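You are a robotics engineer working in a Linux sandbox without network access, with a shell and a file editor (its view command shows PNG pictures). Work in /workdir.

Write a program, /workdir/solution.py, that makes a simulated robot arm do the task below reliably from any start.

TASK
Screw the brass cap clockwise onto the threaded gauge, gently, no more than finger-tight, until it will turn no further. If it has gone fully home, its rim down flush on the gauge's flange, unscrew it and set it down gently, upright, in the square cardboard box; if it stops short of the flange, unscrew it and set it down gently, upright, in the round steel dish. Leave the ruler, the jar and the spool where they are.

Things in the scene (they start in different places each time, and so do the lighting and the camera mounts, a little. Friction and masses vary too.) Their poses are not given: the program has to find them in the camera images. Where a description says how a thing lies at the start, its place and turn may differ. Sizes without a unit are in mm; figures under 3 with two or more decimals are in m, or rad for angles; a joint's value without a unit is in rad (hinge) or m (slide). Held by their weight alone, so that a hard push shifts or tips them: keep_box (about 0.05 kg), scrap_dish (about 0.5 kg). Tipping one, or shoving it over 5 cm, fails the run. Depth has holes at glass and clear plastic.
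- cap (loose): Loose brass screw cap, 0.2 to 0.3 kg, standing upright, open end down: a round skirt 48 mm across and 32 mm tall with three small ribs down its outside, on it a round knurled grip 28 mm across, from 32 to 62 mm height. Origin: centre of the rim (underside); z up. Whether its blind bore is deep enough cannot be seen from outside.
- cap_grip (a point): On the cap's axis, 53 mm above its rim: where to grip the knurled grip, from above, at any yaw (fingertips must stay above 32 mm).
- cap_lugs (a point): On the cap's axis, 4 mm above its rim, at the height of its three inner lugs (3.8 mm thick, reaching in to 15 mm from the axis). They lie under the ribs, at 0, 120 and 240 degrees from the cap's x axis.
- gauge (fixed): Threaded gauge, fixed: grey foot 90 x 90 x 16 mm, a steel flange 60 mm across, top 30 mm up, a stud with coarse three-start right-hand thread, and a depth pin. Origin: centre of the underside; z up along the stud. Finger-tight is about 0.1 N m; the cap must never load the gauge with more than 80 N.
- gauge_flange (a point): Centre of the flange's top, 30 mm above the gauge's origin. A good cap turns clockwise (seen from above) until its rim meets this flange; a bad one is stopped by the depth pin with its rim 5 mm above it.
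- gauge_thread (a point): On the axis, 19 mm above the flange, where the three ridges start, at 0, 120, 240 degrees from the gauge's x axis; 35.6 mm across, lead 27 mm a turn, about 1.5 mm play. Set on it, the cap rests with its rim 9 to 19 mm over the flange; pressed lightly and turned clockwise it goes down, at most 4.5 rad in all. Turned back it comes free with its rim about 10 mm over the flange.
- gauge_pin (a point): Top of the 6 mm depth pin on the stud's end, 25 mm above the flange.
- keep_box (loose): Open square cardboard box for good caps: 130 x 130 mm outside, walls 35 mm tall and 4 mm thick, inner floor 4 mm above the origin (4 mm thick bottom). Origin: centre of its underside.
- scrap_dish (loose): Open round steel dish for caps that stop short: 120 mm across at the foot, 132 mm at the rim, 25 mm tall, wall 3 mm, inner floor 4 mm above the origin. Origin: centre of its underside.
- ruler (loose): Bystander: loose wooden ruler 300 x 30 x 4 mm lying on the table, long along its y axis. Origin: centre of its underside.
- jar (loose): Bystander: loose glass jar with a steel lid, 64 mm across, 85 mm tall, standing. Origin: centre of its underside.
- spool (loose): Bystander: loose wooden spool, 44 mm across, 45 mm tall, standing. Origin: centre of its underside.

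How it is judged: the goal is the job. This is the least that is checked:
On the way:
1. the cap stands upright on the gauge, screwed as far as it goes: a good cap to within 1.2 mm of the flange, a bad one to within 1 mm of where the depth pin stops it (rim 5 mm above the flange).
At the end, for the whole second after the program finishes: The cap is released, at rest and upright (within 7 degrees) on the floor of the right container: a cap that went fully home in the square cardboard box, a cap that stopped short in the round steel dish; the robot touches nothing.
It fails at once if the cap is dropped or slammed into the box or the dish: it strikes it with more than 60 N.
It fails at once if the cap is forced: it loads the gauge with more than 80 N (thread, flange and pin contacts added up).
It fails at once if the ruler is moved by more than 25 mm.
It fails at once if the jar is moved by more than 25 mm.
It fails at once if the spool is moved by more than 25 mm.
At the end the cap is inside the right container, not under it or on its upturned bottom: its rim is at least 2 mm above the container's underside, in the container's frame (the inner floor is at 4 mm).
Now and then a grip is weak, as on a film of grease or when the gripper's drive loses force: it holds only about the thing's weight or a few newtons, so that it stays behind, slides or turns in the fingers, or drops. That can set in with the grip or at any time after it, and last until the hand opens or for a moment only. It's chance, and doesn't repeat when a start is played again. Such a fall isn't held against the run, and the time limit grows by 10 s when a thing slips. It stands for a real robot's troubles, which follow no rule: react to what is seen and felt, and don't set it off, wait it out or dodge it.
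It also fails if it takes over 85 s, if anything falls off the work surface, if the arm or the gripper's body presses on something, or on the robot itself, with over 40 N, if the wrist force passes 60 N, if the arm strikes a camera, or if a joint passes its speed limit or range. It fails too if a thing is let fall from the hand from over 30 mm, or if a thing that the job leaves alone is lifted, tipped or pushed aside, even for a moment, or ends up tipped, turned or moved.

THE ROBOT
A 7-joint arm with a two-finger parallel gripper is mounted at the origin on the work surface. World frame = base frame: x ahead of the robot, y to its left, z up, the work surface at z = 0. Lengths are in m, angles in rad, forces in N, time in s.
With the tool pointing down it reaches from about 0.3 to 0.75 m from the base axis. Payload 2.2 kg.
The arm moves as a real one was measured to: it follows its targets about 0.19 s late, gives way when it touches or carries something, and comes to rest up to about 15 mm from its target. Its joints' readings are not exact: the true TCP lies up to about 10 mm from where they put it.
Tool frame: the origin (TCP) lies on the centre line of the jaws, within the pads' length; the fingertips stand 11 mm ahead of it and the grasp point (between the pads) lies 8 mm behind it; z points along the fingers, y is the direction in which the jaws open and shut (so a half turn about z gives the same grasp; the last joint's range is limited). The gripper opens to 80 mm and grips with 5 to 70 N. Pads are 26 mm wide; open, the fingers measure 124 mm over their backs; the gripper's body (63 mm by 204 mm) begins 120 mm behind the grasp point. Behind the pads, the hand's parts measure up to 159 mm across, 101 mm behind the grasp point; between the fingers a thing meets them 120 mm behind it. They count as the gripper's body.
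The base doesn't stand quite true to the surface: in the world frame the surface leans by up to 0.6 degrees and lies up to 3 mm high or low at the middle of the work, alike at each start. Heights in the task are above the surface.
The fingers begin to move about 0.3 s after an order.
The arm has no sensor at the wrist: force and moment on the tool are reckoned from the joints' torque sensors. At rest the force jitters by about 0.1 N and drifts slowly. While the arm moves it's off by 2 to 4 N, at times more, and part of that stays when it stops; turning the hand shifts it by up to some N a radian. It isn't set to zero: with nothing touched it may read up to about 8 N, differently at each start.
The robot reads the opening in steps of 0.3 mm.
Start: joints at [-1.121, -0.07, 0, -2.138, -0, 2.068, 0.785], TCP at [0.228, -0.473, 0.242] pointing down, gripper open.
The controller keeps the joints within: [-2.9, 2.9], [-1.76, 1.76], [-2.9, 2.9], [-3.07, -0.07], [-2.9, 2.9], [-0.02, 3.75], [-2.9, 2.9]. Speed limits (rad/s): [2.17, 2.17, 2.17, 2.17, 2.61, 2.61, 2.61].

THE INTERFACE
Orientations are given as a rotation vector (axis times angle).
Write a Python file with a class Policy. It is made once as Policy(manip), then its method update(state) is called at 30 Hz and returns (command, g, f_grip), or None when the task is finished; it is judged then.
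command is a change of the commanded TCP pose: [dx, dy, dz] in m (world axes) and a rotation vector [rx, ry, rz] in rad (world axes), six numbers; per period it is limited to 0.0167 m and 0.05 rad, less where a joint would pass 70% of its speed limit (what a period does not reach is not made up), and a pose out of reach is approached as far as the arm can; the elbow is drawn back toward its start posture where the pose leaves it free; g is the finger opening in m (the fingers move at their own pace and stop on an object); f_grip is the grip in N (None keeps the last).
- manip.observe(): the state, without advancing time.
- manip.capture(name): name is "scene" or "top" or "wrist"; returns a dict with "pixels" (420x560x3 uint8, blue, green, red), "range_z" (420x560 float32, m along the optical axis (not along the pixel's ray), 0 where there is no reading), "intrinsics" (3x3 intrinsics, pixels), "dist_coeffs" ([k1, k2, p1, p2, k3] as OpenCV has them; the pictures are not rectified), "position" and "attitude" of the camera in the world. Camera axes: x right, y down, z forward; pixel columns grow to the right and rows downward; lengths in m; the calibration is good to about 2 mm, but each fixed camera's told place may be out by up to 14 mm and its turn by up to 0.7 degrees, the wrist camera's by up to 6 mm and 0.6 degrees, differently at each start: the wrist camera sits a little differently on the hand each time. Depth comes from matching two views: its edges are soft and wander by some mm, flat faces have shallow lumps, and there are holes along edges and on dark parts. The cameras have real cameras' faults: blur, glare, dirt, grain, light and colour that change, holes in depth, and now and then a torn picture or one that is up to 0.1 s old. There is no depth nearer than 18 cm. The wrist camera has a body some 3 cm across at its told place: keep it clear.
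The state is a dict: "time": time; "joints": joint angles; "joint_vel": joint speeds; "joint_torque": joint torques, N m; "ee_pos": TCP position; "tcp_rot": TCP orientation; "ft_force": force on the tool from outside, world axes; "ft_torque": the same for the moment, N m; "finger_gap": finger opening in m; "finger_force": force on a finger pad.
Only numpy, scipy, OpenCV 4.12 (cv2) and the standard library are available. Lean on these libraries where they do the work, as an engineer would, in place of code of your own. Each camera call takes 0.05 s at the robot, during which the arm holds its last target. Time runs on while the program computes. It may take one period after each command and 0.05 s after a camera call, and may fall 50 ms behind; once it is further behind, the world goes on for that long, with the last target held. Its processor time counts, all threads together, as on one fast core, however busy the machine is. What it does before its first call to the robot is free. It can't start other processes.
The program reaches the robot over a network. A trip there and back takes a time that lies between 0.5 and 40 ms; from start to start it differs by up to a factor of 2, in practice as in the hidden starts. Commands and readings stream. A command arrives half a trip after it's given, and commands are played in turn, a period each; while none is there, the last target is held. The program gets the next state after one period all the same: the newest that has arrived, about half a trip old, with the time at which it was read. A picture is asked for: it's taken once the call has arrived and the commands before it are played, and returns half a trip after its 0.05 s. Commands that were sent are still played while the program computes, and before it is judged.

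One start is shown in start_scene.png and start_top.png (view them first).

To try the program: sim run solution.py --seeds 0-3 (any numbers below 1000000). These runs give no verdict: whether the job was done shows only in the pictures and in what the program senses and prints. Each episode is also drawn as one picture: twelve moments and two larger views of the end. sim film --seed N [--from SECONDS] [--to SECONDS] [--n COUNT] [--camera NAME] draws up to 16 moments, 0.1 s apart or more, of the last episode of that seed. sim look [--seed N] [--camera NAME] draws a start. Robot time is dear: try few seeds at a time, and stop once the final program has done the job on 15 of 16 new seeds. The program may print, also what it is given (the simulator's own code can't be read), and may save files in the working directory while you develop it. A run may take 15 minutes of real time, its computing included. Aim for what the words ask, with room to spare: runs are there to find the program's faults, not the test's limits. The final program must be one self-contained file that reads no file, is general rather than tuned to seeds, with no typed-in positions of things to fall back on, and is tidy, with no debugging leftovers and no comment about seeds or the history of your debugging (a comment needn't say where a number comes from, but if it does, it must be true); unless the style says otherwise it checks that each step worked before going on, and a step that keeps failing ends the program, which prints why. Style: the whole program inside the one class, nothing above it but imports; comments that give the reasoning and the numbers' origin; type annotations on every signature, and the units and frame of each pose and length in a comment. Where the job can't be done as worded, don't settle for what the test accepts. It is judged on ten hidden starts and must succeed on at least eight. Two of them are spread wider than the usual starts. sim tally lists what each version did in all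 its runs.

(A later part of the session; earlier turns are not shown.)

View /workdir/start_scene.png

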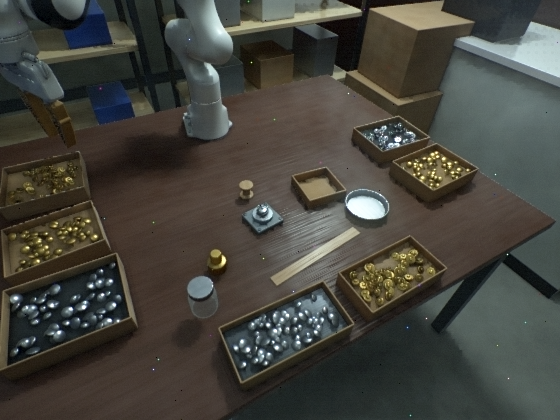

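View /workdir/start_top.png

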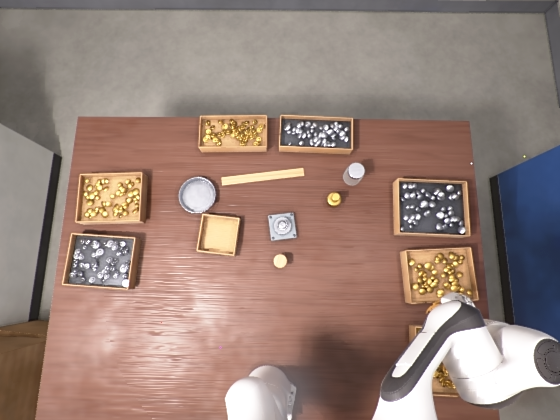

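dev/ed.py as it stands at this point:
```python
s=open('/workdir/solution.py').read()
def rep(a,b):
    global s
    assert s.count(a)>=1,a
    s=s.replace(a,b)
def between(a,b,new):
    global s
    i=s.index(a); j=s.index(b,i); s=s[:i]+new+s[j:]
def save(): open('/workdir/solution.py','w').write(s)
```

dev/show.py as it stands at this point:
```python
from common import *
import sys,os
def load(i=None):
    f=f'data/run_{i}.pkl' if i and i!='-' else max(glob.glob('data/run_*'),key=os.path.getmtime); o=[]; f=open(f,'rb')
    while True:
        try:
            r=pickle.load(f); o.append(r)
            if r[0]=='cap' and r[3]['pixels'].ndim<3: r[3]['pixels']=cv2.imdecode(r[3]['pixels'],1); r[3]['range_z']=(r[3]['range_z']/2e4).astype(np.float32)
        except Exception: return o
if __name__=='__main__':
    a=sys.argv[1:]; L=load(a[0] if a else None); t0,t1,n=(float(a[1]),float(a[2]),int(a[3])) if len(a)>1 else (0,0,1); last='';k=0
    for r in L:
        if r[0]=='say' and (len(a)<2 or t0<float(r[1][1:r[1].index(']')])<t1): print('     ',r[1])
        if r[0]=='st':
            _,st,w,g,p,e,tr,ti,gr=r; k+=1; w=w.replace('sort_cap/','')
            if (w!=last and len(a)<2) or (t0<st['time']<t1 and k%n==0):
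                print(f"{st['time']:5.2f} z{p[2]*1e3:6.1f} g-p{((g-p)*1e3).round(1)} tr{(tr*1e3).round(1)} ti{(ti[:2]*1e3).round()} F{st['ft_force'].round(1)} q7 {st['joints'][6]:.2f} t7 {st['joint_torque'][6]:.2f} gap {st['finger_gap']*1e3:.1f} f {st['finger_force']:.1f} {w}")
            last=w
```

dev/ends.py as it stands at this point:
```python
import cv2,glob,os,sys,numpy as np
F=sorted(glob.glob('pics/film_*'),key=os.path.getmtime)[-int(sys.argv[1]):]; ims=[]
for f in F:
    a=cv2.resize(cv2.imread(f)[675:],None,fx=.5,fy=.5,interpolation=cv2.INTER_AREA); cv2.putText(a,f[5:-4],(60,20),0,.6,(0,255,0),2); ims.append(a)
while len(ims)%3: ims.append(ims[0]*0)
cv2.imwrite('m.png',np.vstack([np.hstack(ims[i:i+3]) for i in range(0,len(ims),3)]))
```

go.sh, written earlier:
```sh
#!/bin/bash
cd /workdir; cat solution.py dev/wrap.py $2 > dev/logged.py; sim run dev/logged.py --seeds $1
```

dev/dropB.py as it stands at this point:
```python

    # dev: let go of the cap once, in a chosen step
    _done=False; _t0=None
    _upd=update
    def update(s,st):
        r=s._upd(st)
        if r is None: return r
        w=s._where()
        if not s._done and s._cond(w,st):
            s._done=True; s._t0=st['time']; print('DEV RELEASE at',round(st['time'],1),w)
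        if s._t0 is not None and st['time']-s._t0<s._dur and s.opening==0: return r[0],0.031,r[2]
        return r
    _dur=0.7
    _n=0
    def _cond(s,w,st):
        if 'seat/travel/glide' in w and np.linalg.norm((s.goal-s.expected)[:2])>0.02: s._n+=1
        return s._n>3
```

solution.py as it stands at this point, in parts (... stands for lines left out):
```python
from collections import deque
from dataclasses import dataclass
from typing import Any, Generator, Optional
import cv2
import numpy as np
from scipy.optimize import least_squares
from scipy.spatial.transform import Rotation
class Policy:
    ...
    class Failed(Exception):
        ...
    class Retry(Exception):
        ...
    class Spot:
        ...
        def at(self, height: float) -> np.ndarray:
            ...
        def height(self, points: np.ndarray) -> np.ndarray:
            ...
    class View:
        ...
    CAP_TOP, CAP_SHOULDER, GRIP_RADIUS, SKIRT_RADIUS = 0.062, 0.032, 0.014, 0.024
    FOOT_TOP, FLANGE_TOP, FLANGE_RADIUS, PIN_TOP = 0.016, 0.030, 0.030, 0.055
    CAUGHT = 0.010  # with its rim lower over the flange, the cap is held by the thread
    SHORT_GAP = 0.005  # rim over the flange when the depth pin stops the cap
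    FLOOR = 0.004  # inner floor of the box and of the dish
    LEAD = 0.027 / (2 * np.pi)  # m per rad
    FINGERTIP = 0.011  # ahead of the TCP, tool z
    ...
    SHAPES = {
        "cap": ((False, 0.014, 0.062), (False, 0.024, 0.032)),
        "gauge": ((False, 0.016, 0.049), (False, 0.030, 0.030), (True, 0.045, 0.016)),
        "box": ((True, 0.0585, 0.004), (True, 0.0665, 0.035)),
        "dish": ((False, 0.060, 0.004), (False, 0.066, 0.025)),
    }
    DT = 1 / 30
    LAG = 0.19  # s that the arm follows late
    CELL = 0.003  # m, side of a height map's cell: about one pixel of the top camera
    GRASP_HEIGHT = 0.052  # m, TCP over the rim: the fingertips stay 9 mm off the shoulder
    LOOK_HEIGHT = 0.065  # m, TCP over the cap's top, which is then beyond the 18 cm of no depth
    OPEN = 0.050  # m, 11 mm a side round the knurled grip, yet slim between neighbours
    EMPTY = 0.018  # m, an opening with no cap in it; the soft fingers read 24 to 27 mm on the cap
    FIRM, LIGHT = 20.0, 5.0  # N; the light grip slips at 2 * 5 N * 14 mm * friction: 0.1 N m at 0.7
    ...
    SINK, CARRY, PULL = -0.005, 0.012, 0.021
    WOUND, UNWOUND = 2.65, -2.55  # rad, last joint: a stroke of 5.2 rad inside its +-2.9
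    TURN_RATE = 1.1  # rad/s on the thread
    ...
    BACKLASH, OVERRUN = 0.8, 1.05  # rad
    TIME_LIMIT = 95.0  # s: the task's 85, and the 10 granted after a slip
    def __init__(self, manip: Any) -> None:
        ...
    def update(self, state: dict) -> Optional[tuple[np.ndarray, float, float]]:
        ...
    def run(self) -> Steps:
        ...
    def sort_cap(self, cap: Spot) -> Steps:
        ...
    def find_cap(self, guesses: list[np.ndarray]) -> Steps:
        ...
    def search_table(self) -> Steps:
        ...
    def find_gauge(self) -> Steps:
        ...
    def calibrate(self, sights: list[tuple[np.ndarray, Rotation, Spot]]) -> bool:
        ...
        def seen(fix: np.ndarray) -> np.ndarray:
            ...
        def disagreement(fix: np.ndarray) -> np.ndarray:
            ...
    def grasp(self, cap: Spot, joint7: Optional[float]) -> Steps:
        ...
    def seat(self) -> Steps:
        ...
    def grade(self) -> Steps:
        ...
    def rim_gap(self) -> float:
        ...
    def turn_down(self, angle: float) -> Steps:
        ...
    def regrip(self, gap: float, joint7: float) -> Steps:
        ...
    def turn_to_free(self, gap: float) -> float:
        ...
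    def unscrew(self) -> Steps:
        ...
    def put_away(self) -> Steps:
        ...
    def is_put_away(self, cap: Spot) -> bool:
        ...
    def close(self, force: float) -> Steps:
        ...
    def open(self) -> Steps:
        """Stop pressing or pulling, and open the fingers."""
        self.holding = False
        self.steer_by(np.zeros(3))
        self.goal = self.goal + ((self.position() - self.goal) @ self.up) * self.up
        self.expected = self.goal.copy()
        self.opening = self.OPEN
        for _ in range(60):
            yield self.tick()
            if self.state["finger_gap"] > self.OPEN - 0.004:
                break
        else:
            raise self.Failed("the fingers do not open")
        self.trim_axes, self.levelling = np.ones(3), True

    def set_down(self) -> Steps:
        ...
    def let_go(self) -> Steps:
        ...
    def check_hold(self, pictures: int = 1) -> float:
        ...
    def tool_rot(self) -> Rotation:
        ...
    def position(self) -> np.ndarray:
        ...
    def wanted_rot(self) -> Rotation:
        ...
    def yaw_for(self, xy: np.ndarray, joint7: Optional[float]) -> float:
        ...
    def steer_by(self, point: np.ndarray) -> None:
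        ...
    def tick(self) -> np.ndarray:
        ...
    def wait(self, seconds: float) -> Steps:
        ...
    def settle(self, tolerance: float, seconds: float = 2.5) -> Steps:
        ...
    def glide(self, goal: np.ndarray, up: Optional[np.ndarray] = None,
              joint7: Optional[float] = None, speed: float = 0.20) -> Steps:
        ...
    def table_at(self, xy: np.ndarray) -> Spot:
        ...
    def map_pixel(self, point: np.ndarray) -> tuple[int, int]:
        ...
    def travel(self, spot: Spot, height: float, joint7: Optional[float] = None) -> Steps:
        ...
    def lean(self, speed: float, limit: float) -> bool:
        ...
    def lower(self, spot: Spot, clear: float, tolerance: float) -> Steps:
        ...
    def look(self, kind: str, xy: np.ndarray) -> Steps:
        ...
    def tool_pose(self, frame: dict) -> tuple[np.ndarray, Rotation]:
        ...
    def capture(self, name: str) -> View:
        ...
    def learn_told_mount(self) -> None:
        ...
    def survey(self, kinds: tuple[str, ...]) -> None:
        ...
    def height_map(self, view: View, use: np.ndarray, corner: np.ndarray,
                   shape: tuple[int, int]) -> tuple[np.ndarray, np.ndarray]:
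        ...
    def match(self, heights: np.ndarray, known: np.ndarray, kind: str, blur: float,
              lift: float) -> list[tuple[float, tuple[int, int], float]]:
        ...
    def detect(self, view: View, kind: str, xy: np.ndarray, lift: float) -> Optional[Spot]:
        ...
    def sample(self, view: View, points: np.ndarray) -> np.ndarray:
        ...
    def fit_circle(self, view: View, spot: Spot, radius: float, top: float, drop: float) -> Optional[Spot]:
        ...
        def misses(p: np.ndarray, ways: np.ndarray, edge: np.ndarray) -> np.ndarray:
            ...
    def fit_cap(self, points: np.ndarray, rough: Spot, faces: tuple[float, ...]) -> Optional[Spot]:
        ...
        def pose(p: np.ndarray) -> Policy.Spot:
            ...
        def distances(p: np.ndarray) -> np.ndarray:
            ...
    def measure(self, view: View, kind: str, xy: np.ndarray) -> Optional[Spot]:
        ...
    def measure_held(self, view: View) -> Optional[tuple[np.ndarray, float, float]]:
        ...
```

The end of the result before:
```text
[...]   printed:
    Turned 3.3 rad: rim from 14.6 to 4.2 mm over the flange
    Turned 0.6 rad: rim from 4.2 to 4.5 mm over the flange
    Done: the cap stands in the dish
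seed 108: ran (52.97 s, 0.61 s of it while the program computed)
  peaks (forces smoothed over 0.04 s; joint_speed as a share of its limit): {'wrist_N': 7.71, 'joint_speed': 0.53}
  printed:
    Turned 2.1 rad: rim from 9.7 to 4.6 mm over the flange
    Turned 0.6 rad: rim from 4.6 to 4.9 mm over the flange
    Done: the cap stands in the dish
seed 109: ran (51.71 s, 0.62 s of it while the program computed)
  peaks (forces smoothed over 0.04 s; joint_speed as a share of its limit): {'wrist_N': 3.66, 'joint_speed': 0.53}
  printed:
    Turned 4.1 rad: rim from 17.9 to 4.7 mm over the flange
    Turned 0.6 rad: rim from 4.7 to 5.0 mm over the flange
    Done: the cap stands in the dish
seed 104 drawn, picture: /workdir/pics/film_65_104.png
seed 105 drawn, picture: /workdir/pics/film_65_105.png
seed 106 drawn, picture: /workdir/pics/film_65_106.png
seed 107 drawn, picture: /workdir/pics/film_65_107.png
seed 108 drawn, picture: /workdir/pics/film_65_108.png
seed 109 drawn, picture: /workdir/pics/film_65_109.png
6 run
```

```bash
cd /workdir && sim film --seed 105 --from 15.5 --to 29 --n 16 --camera wrist; sim tally | tail -2
```

View /workdir/m.png

View /workdir/pics/part_5_105.png

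```text
picture: /workdir/pics/part_5_105.png
version 17, dev/logged.py: 1 runs, on seeds 26; peak wrist force 8 N, highest fall 39 mm, largest shift of a thing to be left alone 0 mm
version 18, solution.py as it stands: 10 runs, on seeds 100-109; peak wrist force 10 N, highest fall 1 mm, largest shift of a thing to be left alone 0 mm
```

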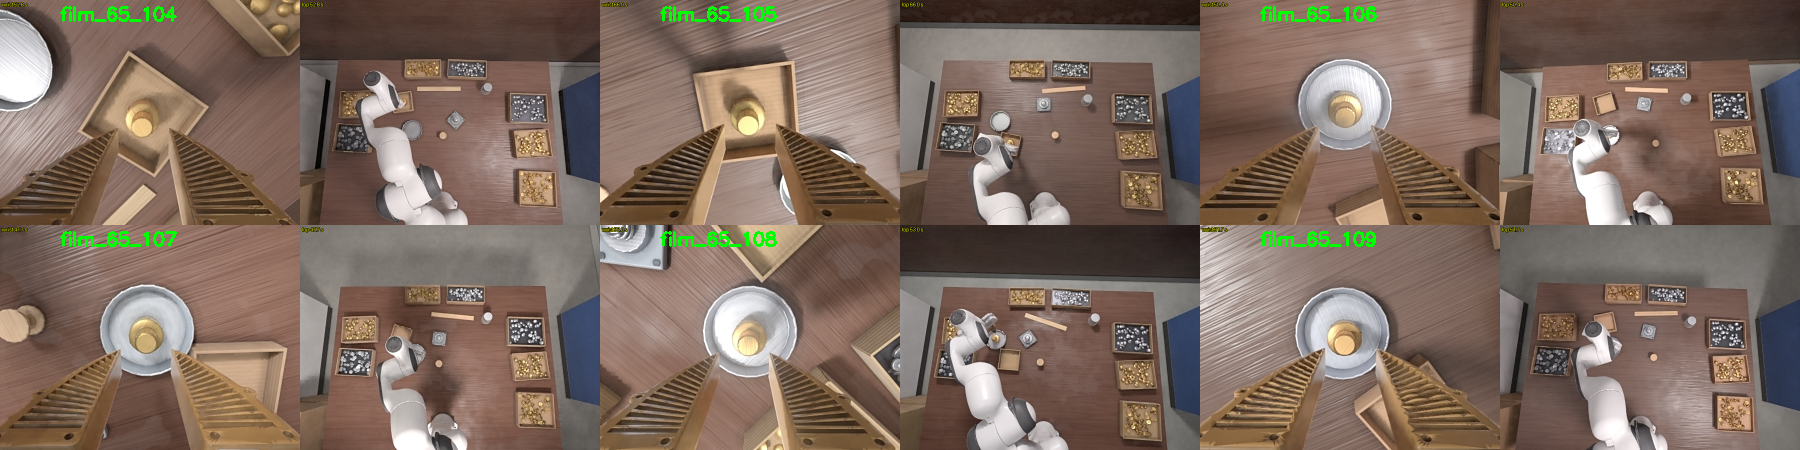

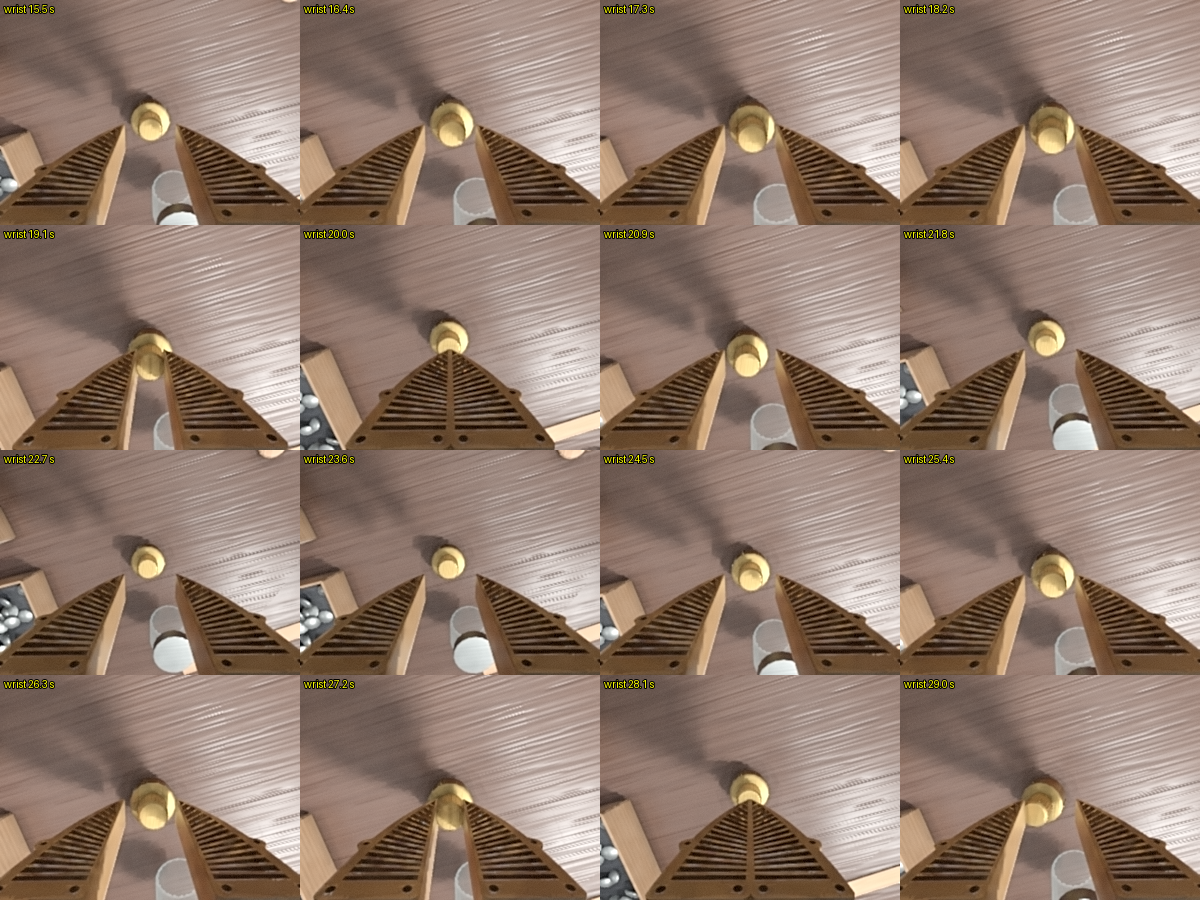

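```bash
cd /workdir && sim film --seed 105 --from 27.6 --to 29.9 --n 16 --camera wrist
```

View /workdir/pics/part_6_105.png

```text
picture: /workdir/pics/part_6_105.png
```

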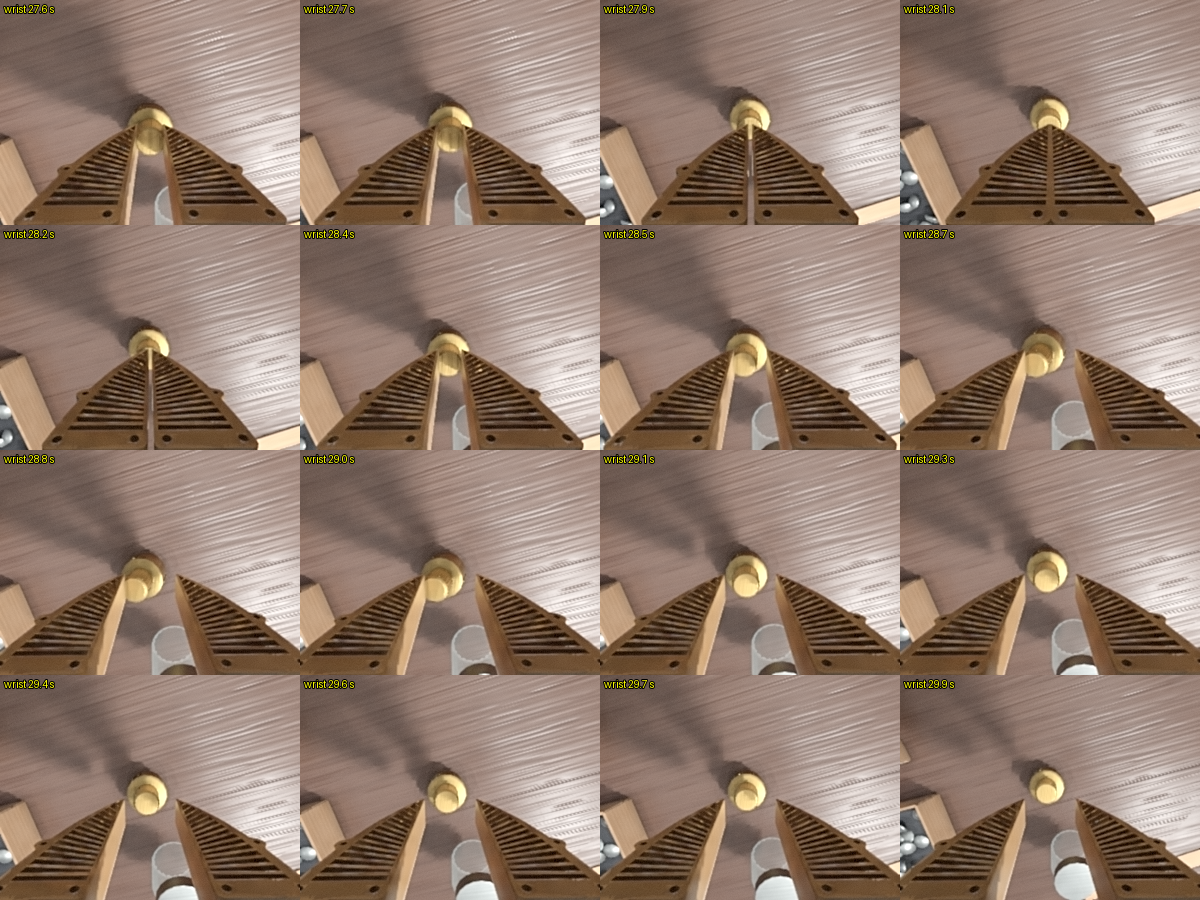

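```bash
cd /workdir && cat > dev/e23.py <<'EOF'
from ed import *
rep('''        self.goal = self.goal + ((self.position() - self.goal) @ self.up) * self.up
''','''        lead = (self.goal - self.position()) @ self.up  # m
        # An empty hand that is rising goes on: turning back, its shut fingers would land on the cap.
        if lead < 0 or self.state["finger_gap"] > self.EMPTY:
            self.goal = self.goal - lead * self.up
''')
save()
EOF
cd dev && python3 e23.py && cd ..
sed 's/0.031/0.029/' dev/drop.py > dev/dropF.py; cat >> dev/dropF.py <<'EOF'
    _dur=0.55
    def _cond(s,w,st):
        return 'seat/travel' in w or ('grasp/close/wait' in w and False)
EOF
dev/go.sh 27 dev/dropF.py; python3 dev/show.py - | grep -v match | sed -n '1,60p' | grep -A12 "close/wait" | head -30
```

```text
seed 27: ran (56.18 s, 0.63 s of it while the program computed)
  peaks (forces smoothed over 0.04 s; joint_speed as a share of its limit): {'wrist_N': 5.22, 'joint_speed': 0.53}
  printed:
    id 7412133871
    DEV RELEASE at 16.0 sort_cap/seat/travel/glide
    At 17.1 s the fingers closed on nothing; looking for the cap again
    Turned 3.6 rad: rim from 16.0 to 4.9 mm over the flange
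    Turned 0.6 rad: rim from 4.9 to 5.2 mm over the flange
    Done: the cap stands in the dish
seed 27 drawn, picture: /workdir/pics/film_66_27.png
1 run
15.81 z  52.9 g-p[-1.3 -0.3  0.6] tr[ 4.3 -5.5  1.9] ti[-9. -1.] F[-9.6 -0.1  0.6] q7 -2.57 t7 0.51 gap 25.5 f 20.0 grasp/close/wait
      [16.0] hold [0.002  0.     0.0521] -0.0001 [0.02 0.01]
16.01 z   0.8 g-p[-1.3 -0.8  1.1] tr[ 4.1 -5.6  2. ] ti[-9. -1.] F[-9.8 -0.   1. ] q7 -2.57 t7 0.54 gap 25.5 f 20.0 seat/travel/glide
16.77 z  52.0 g-p[-9.5  3.2 24.4] tr[ 3.7 -5.7  2.2] ti[-3. 22.] F[-9.1 -0.2  2.4] q7 -2.57 t7 0.52 gap 29.0 f 0.0 seat/travel/settle
17.07 z 128.3 g-p[-7.7  2.2  0.3] tr[ 3.1 -5.6  2. ] ti[-3. 28.] F[-6.7 -0.1  1.2] q7 -2.57 t7 0.46 gap 15.0 f 0.0 let_go/open
17.91 z 128.0 g-p[-7.   1.6  0.8] tr[-0.6  0.2  0.1] ti[-5. 26.] F[-6.8  0.2  2.2] q7 -2.57 t7 0.47 gap 47.1 f 0.0 let_go/glide
19.07 z 173.3 g-p[-1.6 -5.  24.9] tr[-2.8  0.9  0.4] ti[-11.  17.] F[-9.3 -0.7 -0.3] q7 -2.56 t7 0.65 gap 49.9 f 0.0 find_cap/travel/glide
19.41 z 192.0 g-p[-1.3 -5.1 -8.5] tr[-4.  -2.1 -0.2] ti[-8. 21.] F[-8.8  0.4  0.9] q7 -2.56 t7 0.60 gap 49.9 f 0.0 find_cap/travel/settle
19.68 z 183.5 g-p[ 2.7 -3.6 -0.1] tr[-3.6 -4.3 -1.5] ti[-12.   6.] F[-8.1  0.9  1.9] q7 -2.56 t7 0.57 gap 49.9 f 0.0 find_cap/travel/glide
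19.91 z 180.7 g-p[10.8 -3.3  2.8] tr[-2.5 -5.2 -0.9] ti[-11.   0.] F[-9.   0.1  1.9] q7 -2.56 t7 0.59 gap 49.9 f 0.0 find_cap/look
      [20.3] capfit [ 0.5107 -0.3164  0.0017] [ 0.0018  0.0053 -0.0001]
      [20.4] capfit [ 0.5108 -0.3163  0.0017] [-0.0057 -0.0049  0.0001]
20.52 z 180.6 g-p[ 6.  -3.4  2.4] tr[-2.  -5.5 -0.6] ti[-9.  2.] F[-9.6 -0.6  0.8] q7 -2.56 t7 0.64 gap 49.9 f 0.0 grasp/glide
--
23.65 z  54.4 g-p[-0.6  0.4 -0.8] tr[-0.3 -7.  -1.1] ti[-6. -6.] F[-8.1  1.  -0.3] q7 -2.55 t7 0.58 gap 25.5 f 20.0 grasp/close/wait
      [23.9] hold [0.0014 0.     0.0536] 0.0 [0.03 0.  ]
23.85 z   0.9 g-p[-0.3  0.1 -0.3] tr[-0.3 -7.  -1.2] ti[-6. -6.] F[-8.5  1.  -0.1] q7 -2.55 t7 0.58 gap 25.5 f 20.0 seat/travel/glide
24.62 z  40.5 g-p[-3.1  2.8 36.2] tr[-0.3 -7.  -1.3] ti[-1.  4.] F[-8.9 -0.3 -1.9] q7 -2.55 t7 0.49 gap 25.5 f 20.0 seat/travel/settle
25.28 z  66.4 g-p[-1.5  1.9 10.3] tr[-2.1 -5.1  5.6] ti[-1.  6.] F[-7.6  0.4 -0.1] q7 -2.55 t7 0.49 gap 25.5 f 20.0 seat/travel/glide
27.15 z  76.0 g-p[16.3  8.1  0.6] tr[-2.4 -4.6  7.6] ti[ -4. -25.] F[-5.5 -1.6 -1.9] q7 -2.50 t7 0.51 gap 25.5 f 20.0 seat/glide
27.18 z  76.4 g-p[16.   5.   0.2] tr[-2.4 -4.6  7.6] ti[ -4. -24.] F[-6.4 -0.7 -1.6] q7 -2.50 t7 0.49 gap 25.5 f 20.0 seat/settle
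      [28.4] hold [0.0011 0.     0.0535] 0.0741 [0.04 0.01]
28.45 z  75.8 g-p[-0.1  0.7  0.6] tr[14.5 -3.3  6.5] ti[ 2. -9.] F[-7.7 -2.4 -2.4] q7 -2.50 t7 0.20 gap 25.5 f 20.0 seat/lower
32.26 z  48.0 g-p[-0.7 -0.  -6.2] tr[6.4 0.5 5.1] ti[17. -4.] F[-9.6 -3.6  3.2] q7 -2.50 t7 0.33 gap 25.5 f 20.0 grade/wait
      [32.7] hold [0.0025 0.     0.0535] 0.046 [ 0.   -0.02]
32.66 z  47.8 g-p[-2.2 -0.2 -6.3] tr[4.7 0.7 5.1] ti[18. -2.] F[-10.2  -3.9   3.4] q7 -2.50 t7 0.34 gap 26.2 f 5.0 grade/turn_down
36.16 z  36.3 g-p[ 2.4 -0.9 -6.1] tr[8.3 3.7 5.1] ti[2. 5.] F[-3.   5.1  3.6] q7 0.77 t7 0.61 gap 26.2 f 5.0 grade/turn_down/wait
--
39.70 z  87.6 g-p[ 0.1 -0.4  0.9] tr[-0.8 -3.6  0.2] ti[-6.  2.] F[-3.7  4.5  4.2] q7 0.47 t7 -0.14 gap 26.5 f 5.4 grade/regrip/close/wait
      [39.9] hold [-0.0026  0.      0.051 ] 0.0349 [0.1  0.04]
```

```bash
cd /workdir && md5sum solution.py && sim run solution.py --seeds 200-205 && python3 dev/ends.py 6
```

View /workdir/m.png

```text
d8b84cba12e5d2c2ab79bc0a9b64dfeb  solution.py
seed 200: ran (51.49 s, 0.64 s of it while the program computed)
  peaks (forces smoothed over 0.04 s; joint_speed as a share of its limit): {'wrist_N': 4.29, 'joint_speed': 0.53}
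  printed:
    Turned 2.9 rad: rim from 12.9 to 5.1 mm over the flange
    Turned 0.6 rad: rim from 5.1 to 5.2 mm over the flange
    Done: the cap stands in the dish
seed 201: ran (50.61 s, 0.8 s of it while the program computed)
  peaks (forces smoothed over 0.04 s; joint_speed as a share of its limit): {'wrist_N': 4.13, 'joint_speed': 0.53}
  printed:
    At 13.7 s the fingers closed on nothing; looking for the cap again
    Turned 2.4 rad: rim from 10.7 to 0.9 mm over the flange
    Turned 1.2 rad: rim from 0.9 to 0.0 mm over the flange
    Done: the cap stands in the box
seed 202: ran (44.84 s, 0.66 s of it while the program computed)
  peaks (forces smoothed over 0.04 s; joint_speed as a share of its limit): {'wrist_N': 4.19, 'joint_speed': 0.53}
  printed:
    Turned 2.3 rad: rim from 10.3 to 5.1 mm over the flange
    Turned 0.6 rad: rim from 5.1 to 5.0 mm over the flange
    Done: the cap stands in the dish
seed 203: ran (47.63 s, 0.81 s of it while the program computed)
  peaks (forces smoothed over 0.04 s; joint_speed as a share of its limit): {'wrist_N': 7.63, 'joint_speed': 0.54}
  printed:
    Turned 2.6 rad: rim from 11.5 to 0.8 mm over the flange
    Turned 1.2 rad: rim from 0.8 to -0.1 mm over the flange
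    Done: the cap stands in the box
seed 204: ran (49.32 s, 0.61 s of it while the program computed)
  peaks (forces smoothed over 0.04 s; joint_speed as a share of its limit): {'wrist_N': 7.24, 'joint_speed': 0.53}
  printed:
    Turned 2.4 rad: rim from 11.0 to 5.0 mm over the flange
    Turned 0.6 rad: rim from 5.0 to 4.5 mm over the flange
    Done: the cap stands in the dish
seed 205: ran (45.18 s, 0.6 s of it while the program computed)
  peaks (forces smoothed over 0.04 s; joint_speed as a share of its limit): {'wrist_N': 4.23, 'joint_speed': 0.54}
  printed:
    Turned 3.2 rad: rim from 14.1 to 5.0 mm over the flange
    Turned 0.6 rad: rim from 5.0 to 5.0 mm over the flange
    Done: the cap stands in the dish
seed 200 drawn, picture: /workdir/pics/film_72_200.png
seed 201 drawn, picture: /workdir/pics/film_72_201.png
seed 202 drawn, picture: /workdir/pics/film_72_202.png
seed 203 drawn, picture: /workdir/pics/film_72_203.png
seed 204 drawn, picture: /workdir/pics/film_72_204.png
seed 205 drawn, picture: /workdir/pics/film_72_205.png
6 run
```

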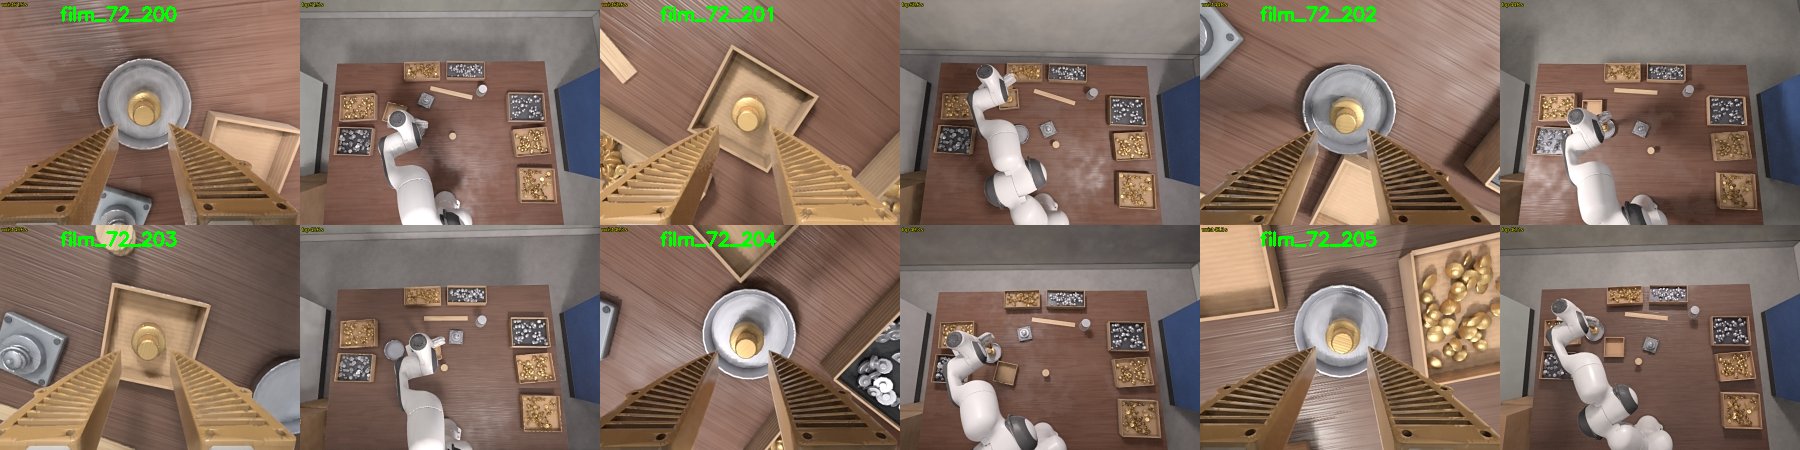

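```bash
cd /workdir && sim film --seed 201 --from 13.3 --to 15.6 --n 16 --camera wrist && sim run solution.py --seeds 206-210 && python3 dev/ends.py 5
```

View /workdir/pics/part_7_201.png

View /workdir/m.png

```text
picture: /workdir/pics/part_7_201.png
seed 206: ran (50.11 s, 0.84 s of it while the program computed)
  peaks (forces smoothed over 0.04 s; joint_speed as a share of its limit): {'wrist_N': 8.02, 'joint_speed': 0.53}
  printed:
    Turned 2.6 rad: rim from 11.6 to 0.6 mm over the flange
    Turned 1.2 rad: rim from 0.6 to 0.6 mm over the flange
    Done: the cap stands in the box
seed 207: ran (43.18 s, 0.86 s of it while the program computed)
  peaks (forces smoothed over 0.04 s; joint_speed as a share of its limit): {'wrist_N': 8.87, 'joint_speed': 0.53}
  printed:
    Turned 3.9 rad: rim from 17.2 to 1.2 mm over the flange
    Turned 1.3 rad: rim from 1.2 to -0.3 mm over the flange
    Done: the cap stands in the box
seed 208: ran (49.28 s, 0.64 s of it while the program computed)
  peaks (forces smoothed over 0.04 s; joint_speed as a share of its limit): {'wrist_N': 4.78, 'joint_speed': 0.53}
  printed:
    Turned 3.6 rad: rim from 15.8 to 5.1 mm over the flange
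    Turned 0.6 rad: rim from 5.1 to 5.0 mm over the flange
    Done: the cap stands in the dish
seed 209: ran (49.11 s, 0.64 s of it while the program computed)
  peaks (forces smoothed over 0.04 s; joint_speed as a share of its limit): {'wrist_N': 3.87, 'joint_speed': 0.53}
  printed:
    Turned 3.5 rad: rim from 15.3 to 4.5 mm over the flange
    Turned 0.6 rad: rim from 4.5 to 4.6 mm over the flange
    Done: the cap stands in the dish
seed 210: ran (52.78 s, 0.82 s of it while the program computed)
  peaks (forces smoothed over 0.04 s; joint_speed as a share of its limit): {'wrist_N': 4.21, 'joint_speed': 0.53}
  printed:
    Turned 2.6 rad: rim from 11.7 to 5.3 mm over the flange
    Turned 0.6 rad: rim from 5.3 to 2.4 mm over the flange
    Turned 1.6 rad: rim from 2.4 to 0.2 mm over the flange
    Done: the cap stands in the box
seed 206 drawn, picture: /workdir/pics/film_77_206.png
seed 207 drawn, picture: /workdir/pics/film_77_207.png
seed 208 drawn, picture: /workdir/pics/film_77_208.png
seed 209 drawn, picture: /workdir/pics/film_77_209.png
seed 210 drawn, picture: /workdir/pics/film_77_210.png
5 run
```

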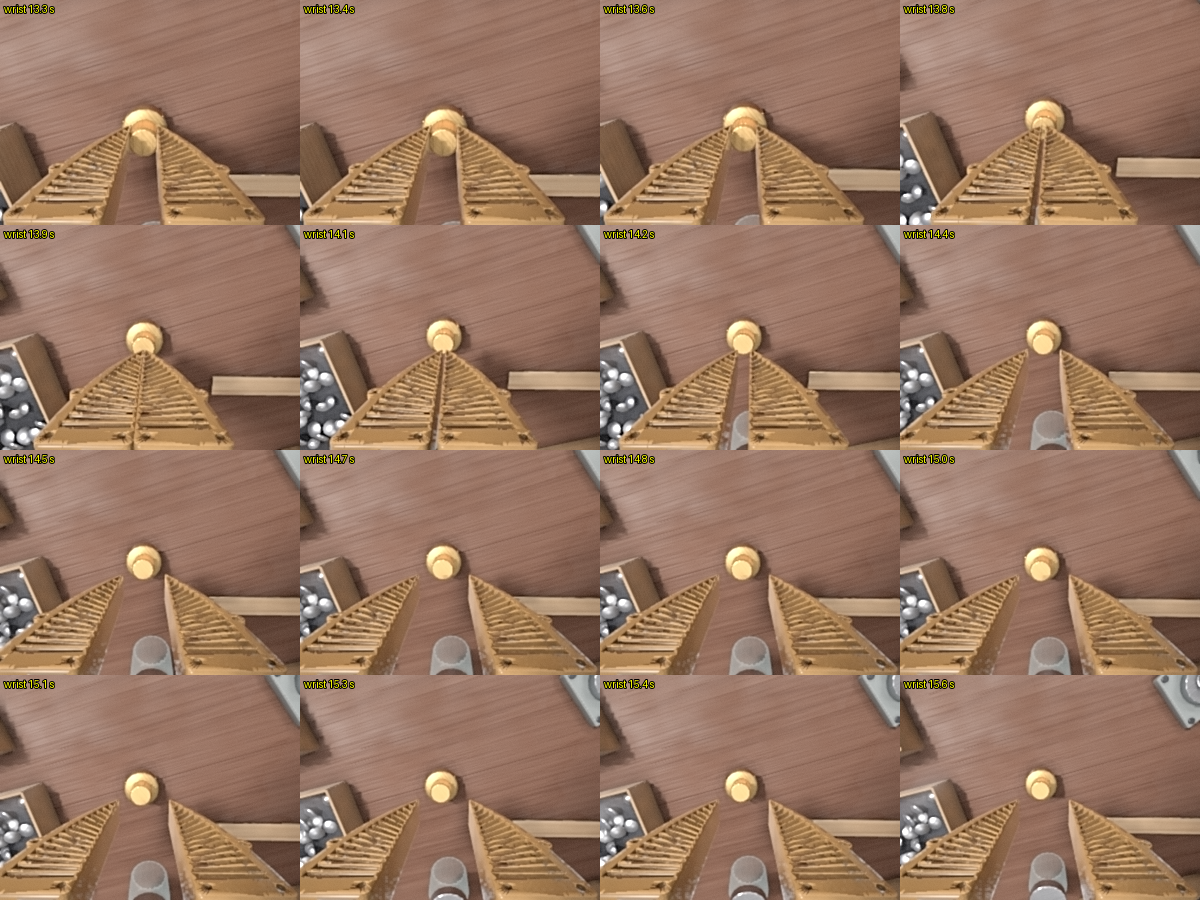

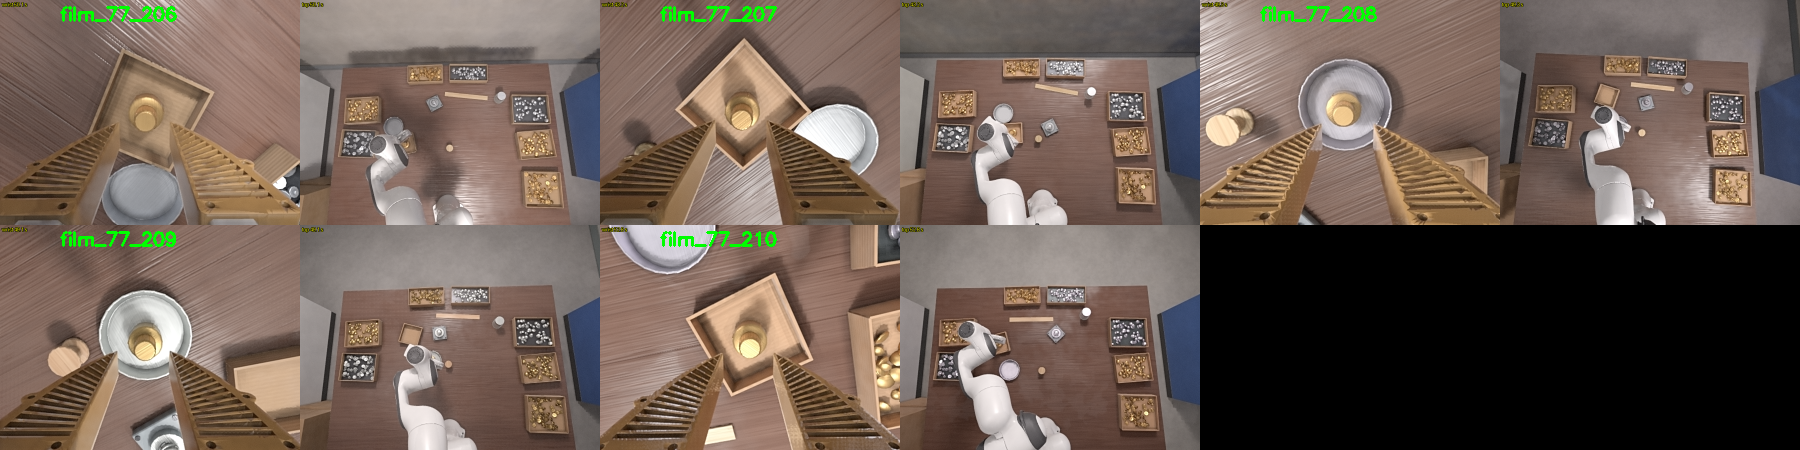

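```bash
cd /workdir && sim run solution.py --seeds 211-215 && python3 dev/ends.py 5; sim tally; md5sum solution.py
```

View /workdir/m.png

```text
seed 211: ran (50.13 s, 0.62 s of it while the program computed)
  peaks (forces smoothed over 0.04 s; joint_speed as a share of its limit): {'wrist_N': 8.29, 'joint_speed': 0.53}
  printed:
    Turned 2.3 rad: rim from 10.5 to 4.6 mm over the flange
    Turned 0.6 rad: rim from 4.6 to 4.5 mm over the flange
    Done: the cap stands in the dish
seed 212: ran (48.27 s, 0.66 s of it while the program computed)
  peaks (forces smoothed over 0.04 s; joint_speed as a share of its limit): {'wrist_N': 3.39, 'joint_speed': 0.54}
  printed:
    Turned 3.9 rad: rim from 17.2 to 5.2 mm over the flange
    Turned 0.6 rad: rim from 5.2 to 5.2 mm over the flange
    Done: the cap stands in the dish
seed 213: ran (50.6 s, 0.68 s of it while the program computed)
  peaks (forces smoothed over 0.04 s; joint_speed as a share of its limit): {'wrist_N': 3.87, 'joint_speed': 0.54}
  printed:
    Turned 3.6 rad: rim from 16.0 to 4.7 mm over the flange
    Turned 0.6 rad: rim from 4.7 to 4.8 mm over the flange
    Done: the cap stands in the dish
seed 214: ran (50.73 s, 0.63 s of it while the program computed)
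  peaks (forces smoothed over 0.04 s; joint_speed as a share of its limit): {'wrist_N': 5.36, 'joint_speed': 0.53}
  printed:
    Turned 4.0 rad: rim from 17.9 to 4.9 mm over the flange
    Turned 0.6 rad: rim from 4.9 to 5.0 mm over the flange
    Done: the cap stands in the dish
seed 215: ran (45.25 s, 0.78 s of it while the program computed)
  peaks (forces smoothed over 0.04 s; joint_speed as a share of its limit): {'wrist_N': 8.36, 'joint_speed': 0.53}
  printed:
    Turned 2.7 rad: rim from 12.1 to 0.9 mm over the flange
    Turned 1.3 rad: rim from 0.9 to -0.1 mm over the flange
    Done: the cap stands in the box
seed 211 drawn, picture: /workdir/pics/film_82_211.png
seed 212 drawn, picture: /workdir/pics/film_82_212.png
seed 213 drawn, picture: /workdir/pics/film_82_213.png
seed 214 drawn, picture: /workdir/pics/film_82_214.png
seed 215 drawn, picture: /workdir/pics/film_82_215.png
5 run
versions 1-8: 28 runs
version 9, dev/logged.py: 6 runs, on seeds 5,7-11; peak wrist force 15 N, highest fall 0 mm, largest shift of a thing to be left alone 0 mm
version 10, dev/logged.py: 2 runs, on seeds 9,11; peak wrist force 6 N, highest fall 0 mm, largest shift of a thing to be left alone 0 mm
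version 11, dev/logged.py: 6 runs, on seeds 5,7,10-13; peak wrist force 9 N, highest fall 0 mm, largest shift of a thing to be left alone 0 mm
version 12, dev/logged.py: 8 runs, on seeds 14-21; peak wrist force 6 N, highest fall 0 mm, largest shift of a thing to be left alone 0 mm
version 13, dev/logged.py: 1 runs, on seeds 22; peak wrist force 6 N, highest fall 0 mm, largest shift of a thing to be left alone 0 mm
version 14, dev/logged.py: 1 runs, on seeds 23; peak wrist force 4 N, highest fall 31 mm, largest shift of a thing to be left alone 0 mm
version 15, dev/logged.py: 1 runs, on seeds 24; peak wrist force 4 N, highest fall 1 mm, largest shift of a thing to be left alone 0 mm
version 16, dev/logged.py: 1 runs, on seeds 25; peak wrist force 4 N, highest fall 0 mm, largest shift of a thing to be left alone 0 mm
version 17, dev/logged.py: 1 runs, on seeds 26; peak wrist force 8 N, highest fall 39 mm, largest shift of a thing to be left alone 0 mm
version 18, solution.py: 10 runs, on seeds 100-109; peak wrist force 10 N, highest fall 1 mm, largest shift of a thing to be left alone 0 mm
version 19, dev/logged.py: 1 runs, on seeds 27; peak wrist force 5 N, highest fall 0 mm, largest shift of a thing to be left alone 0 mm
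version 20, solution.py as it stands: 16 runs, on seeds 200-215; peak wrist force 9 N, highest fall 0 mm, largest shift of a thing to be left alone 0 mm
d8b84cba12e5d2c2ab79bc0a9b64dfeb  solution.py
```

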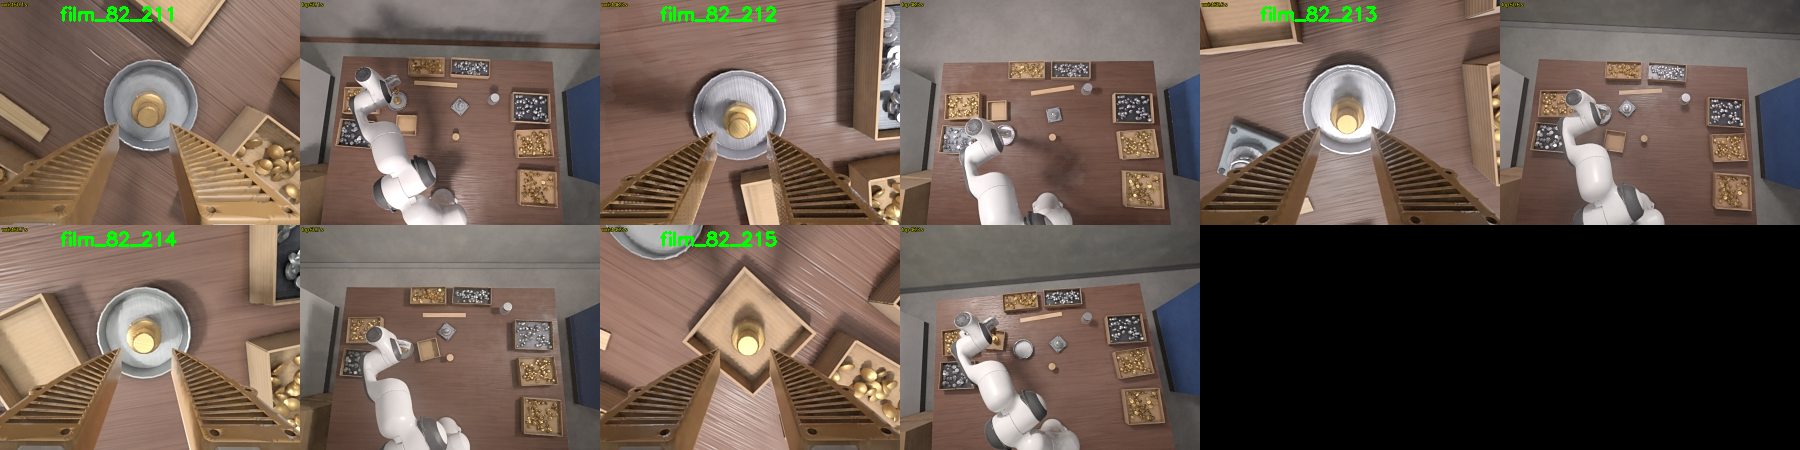

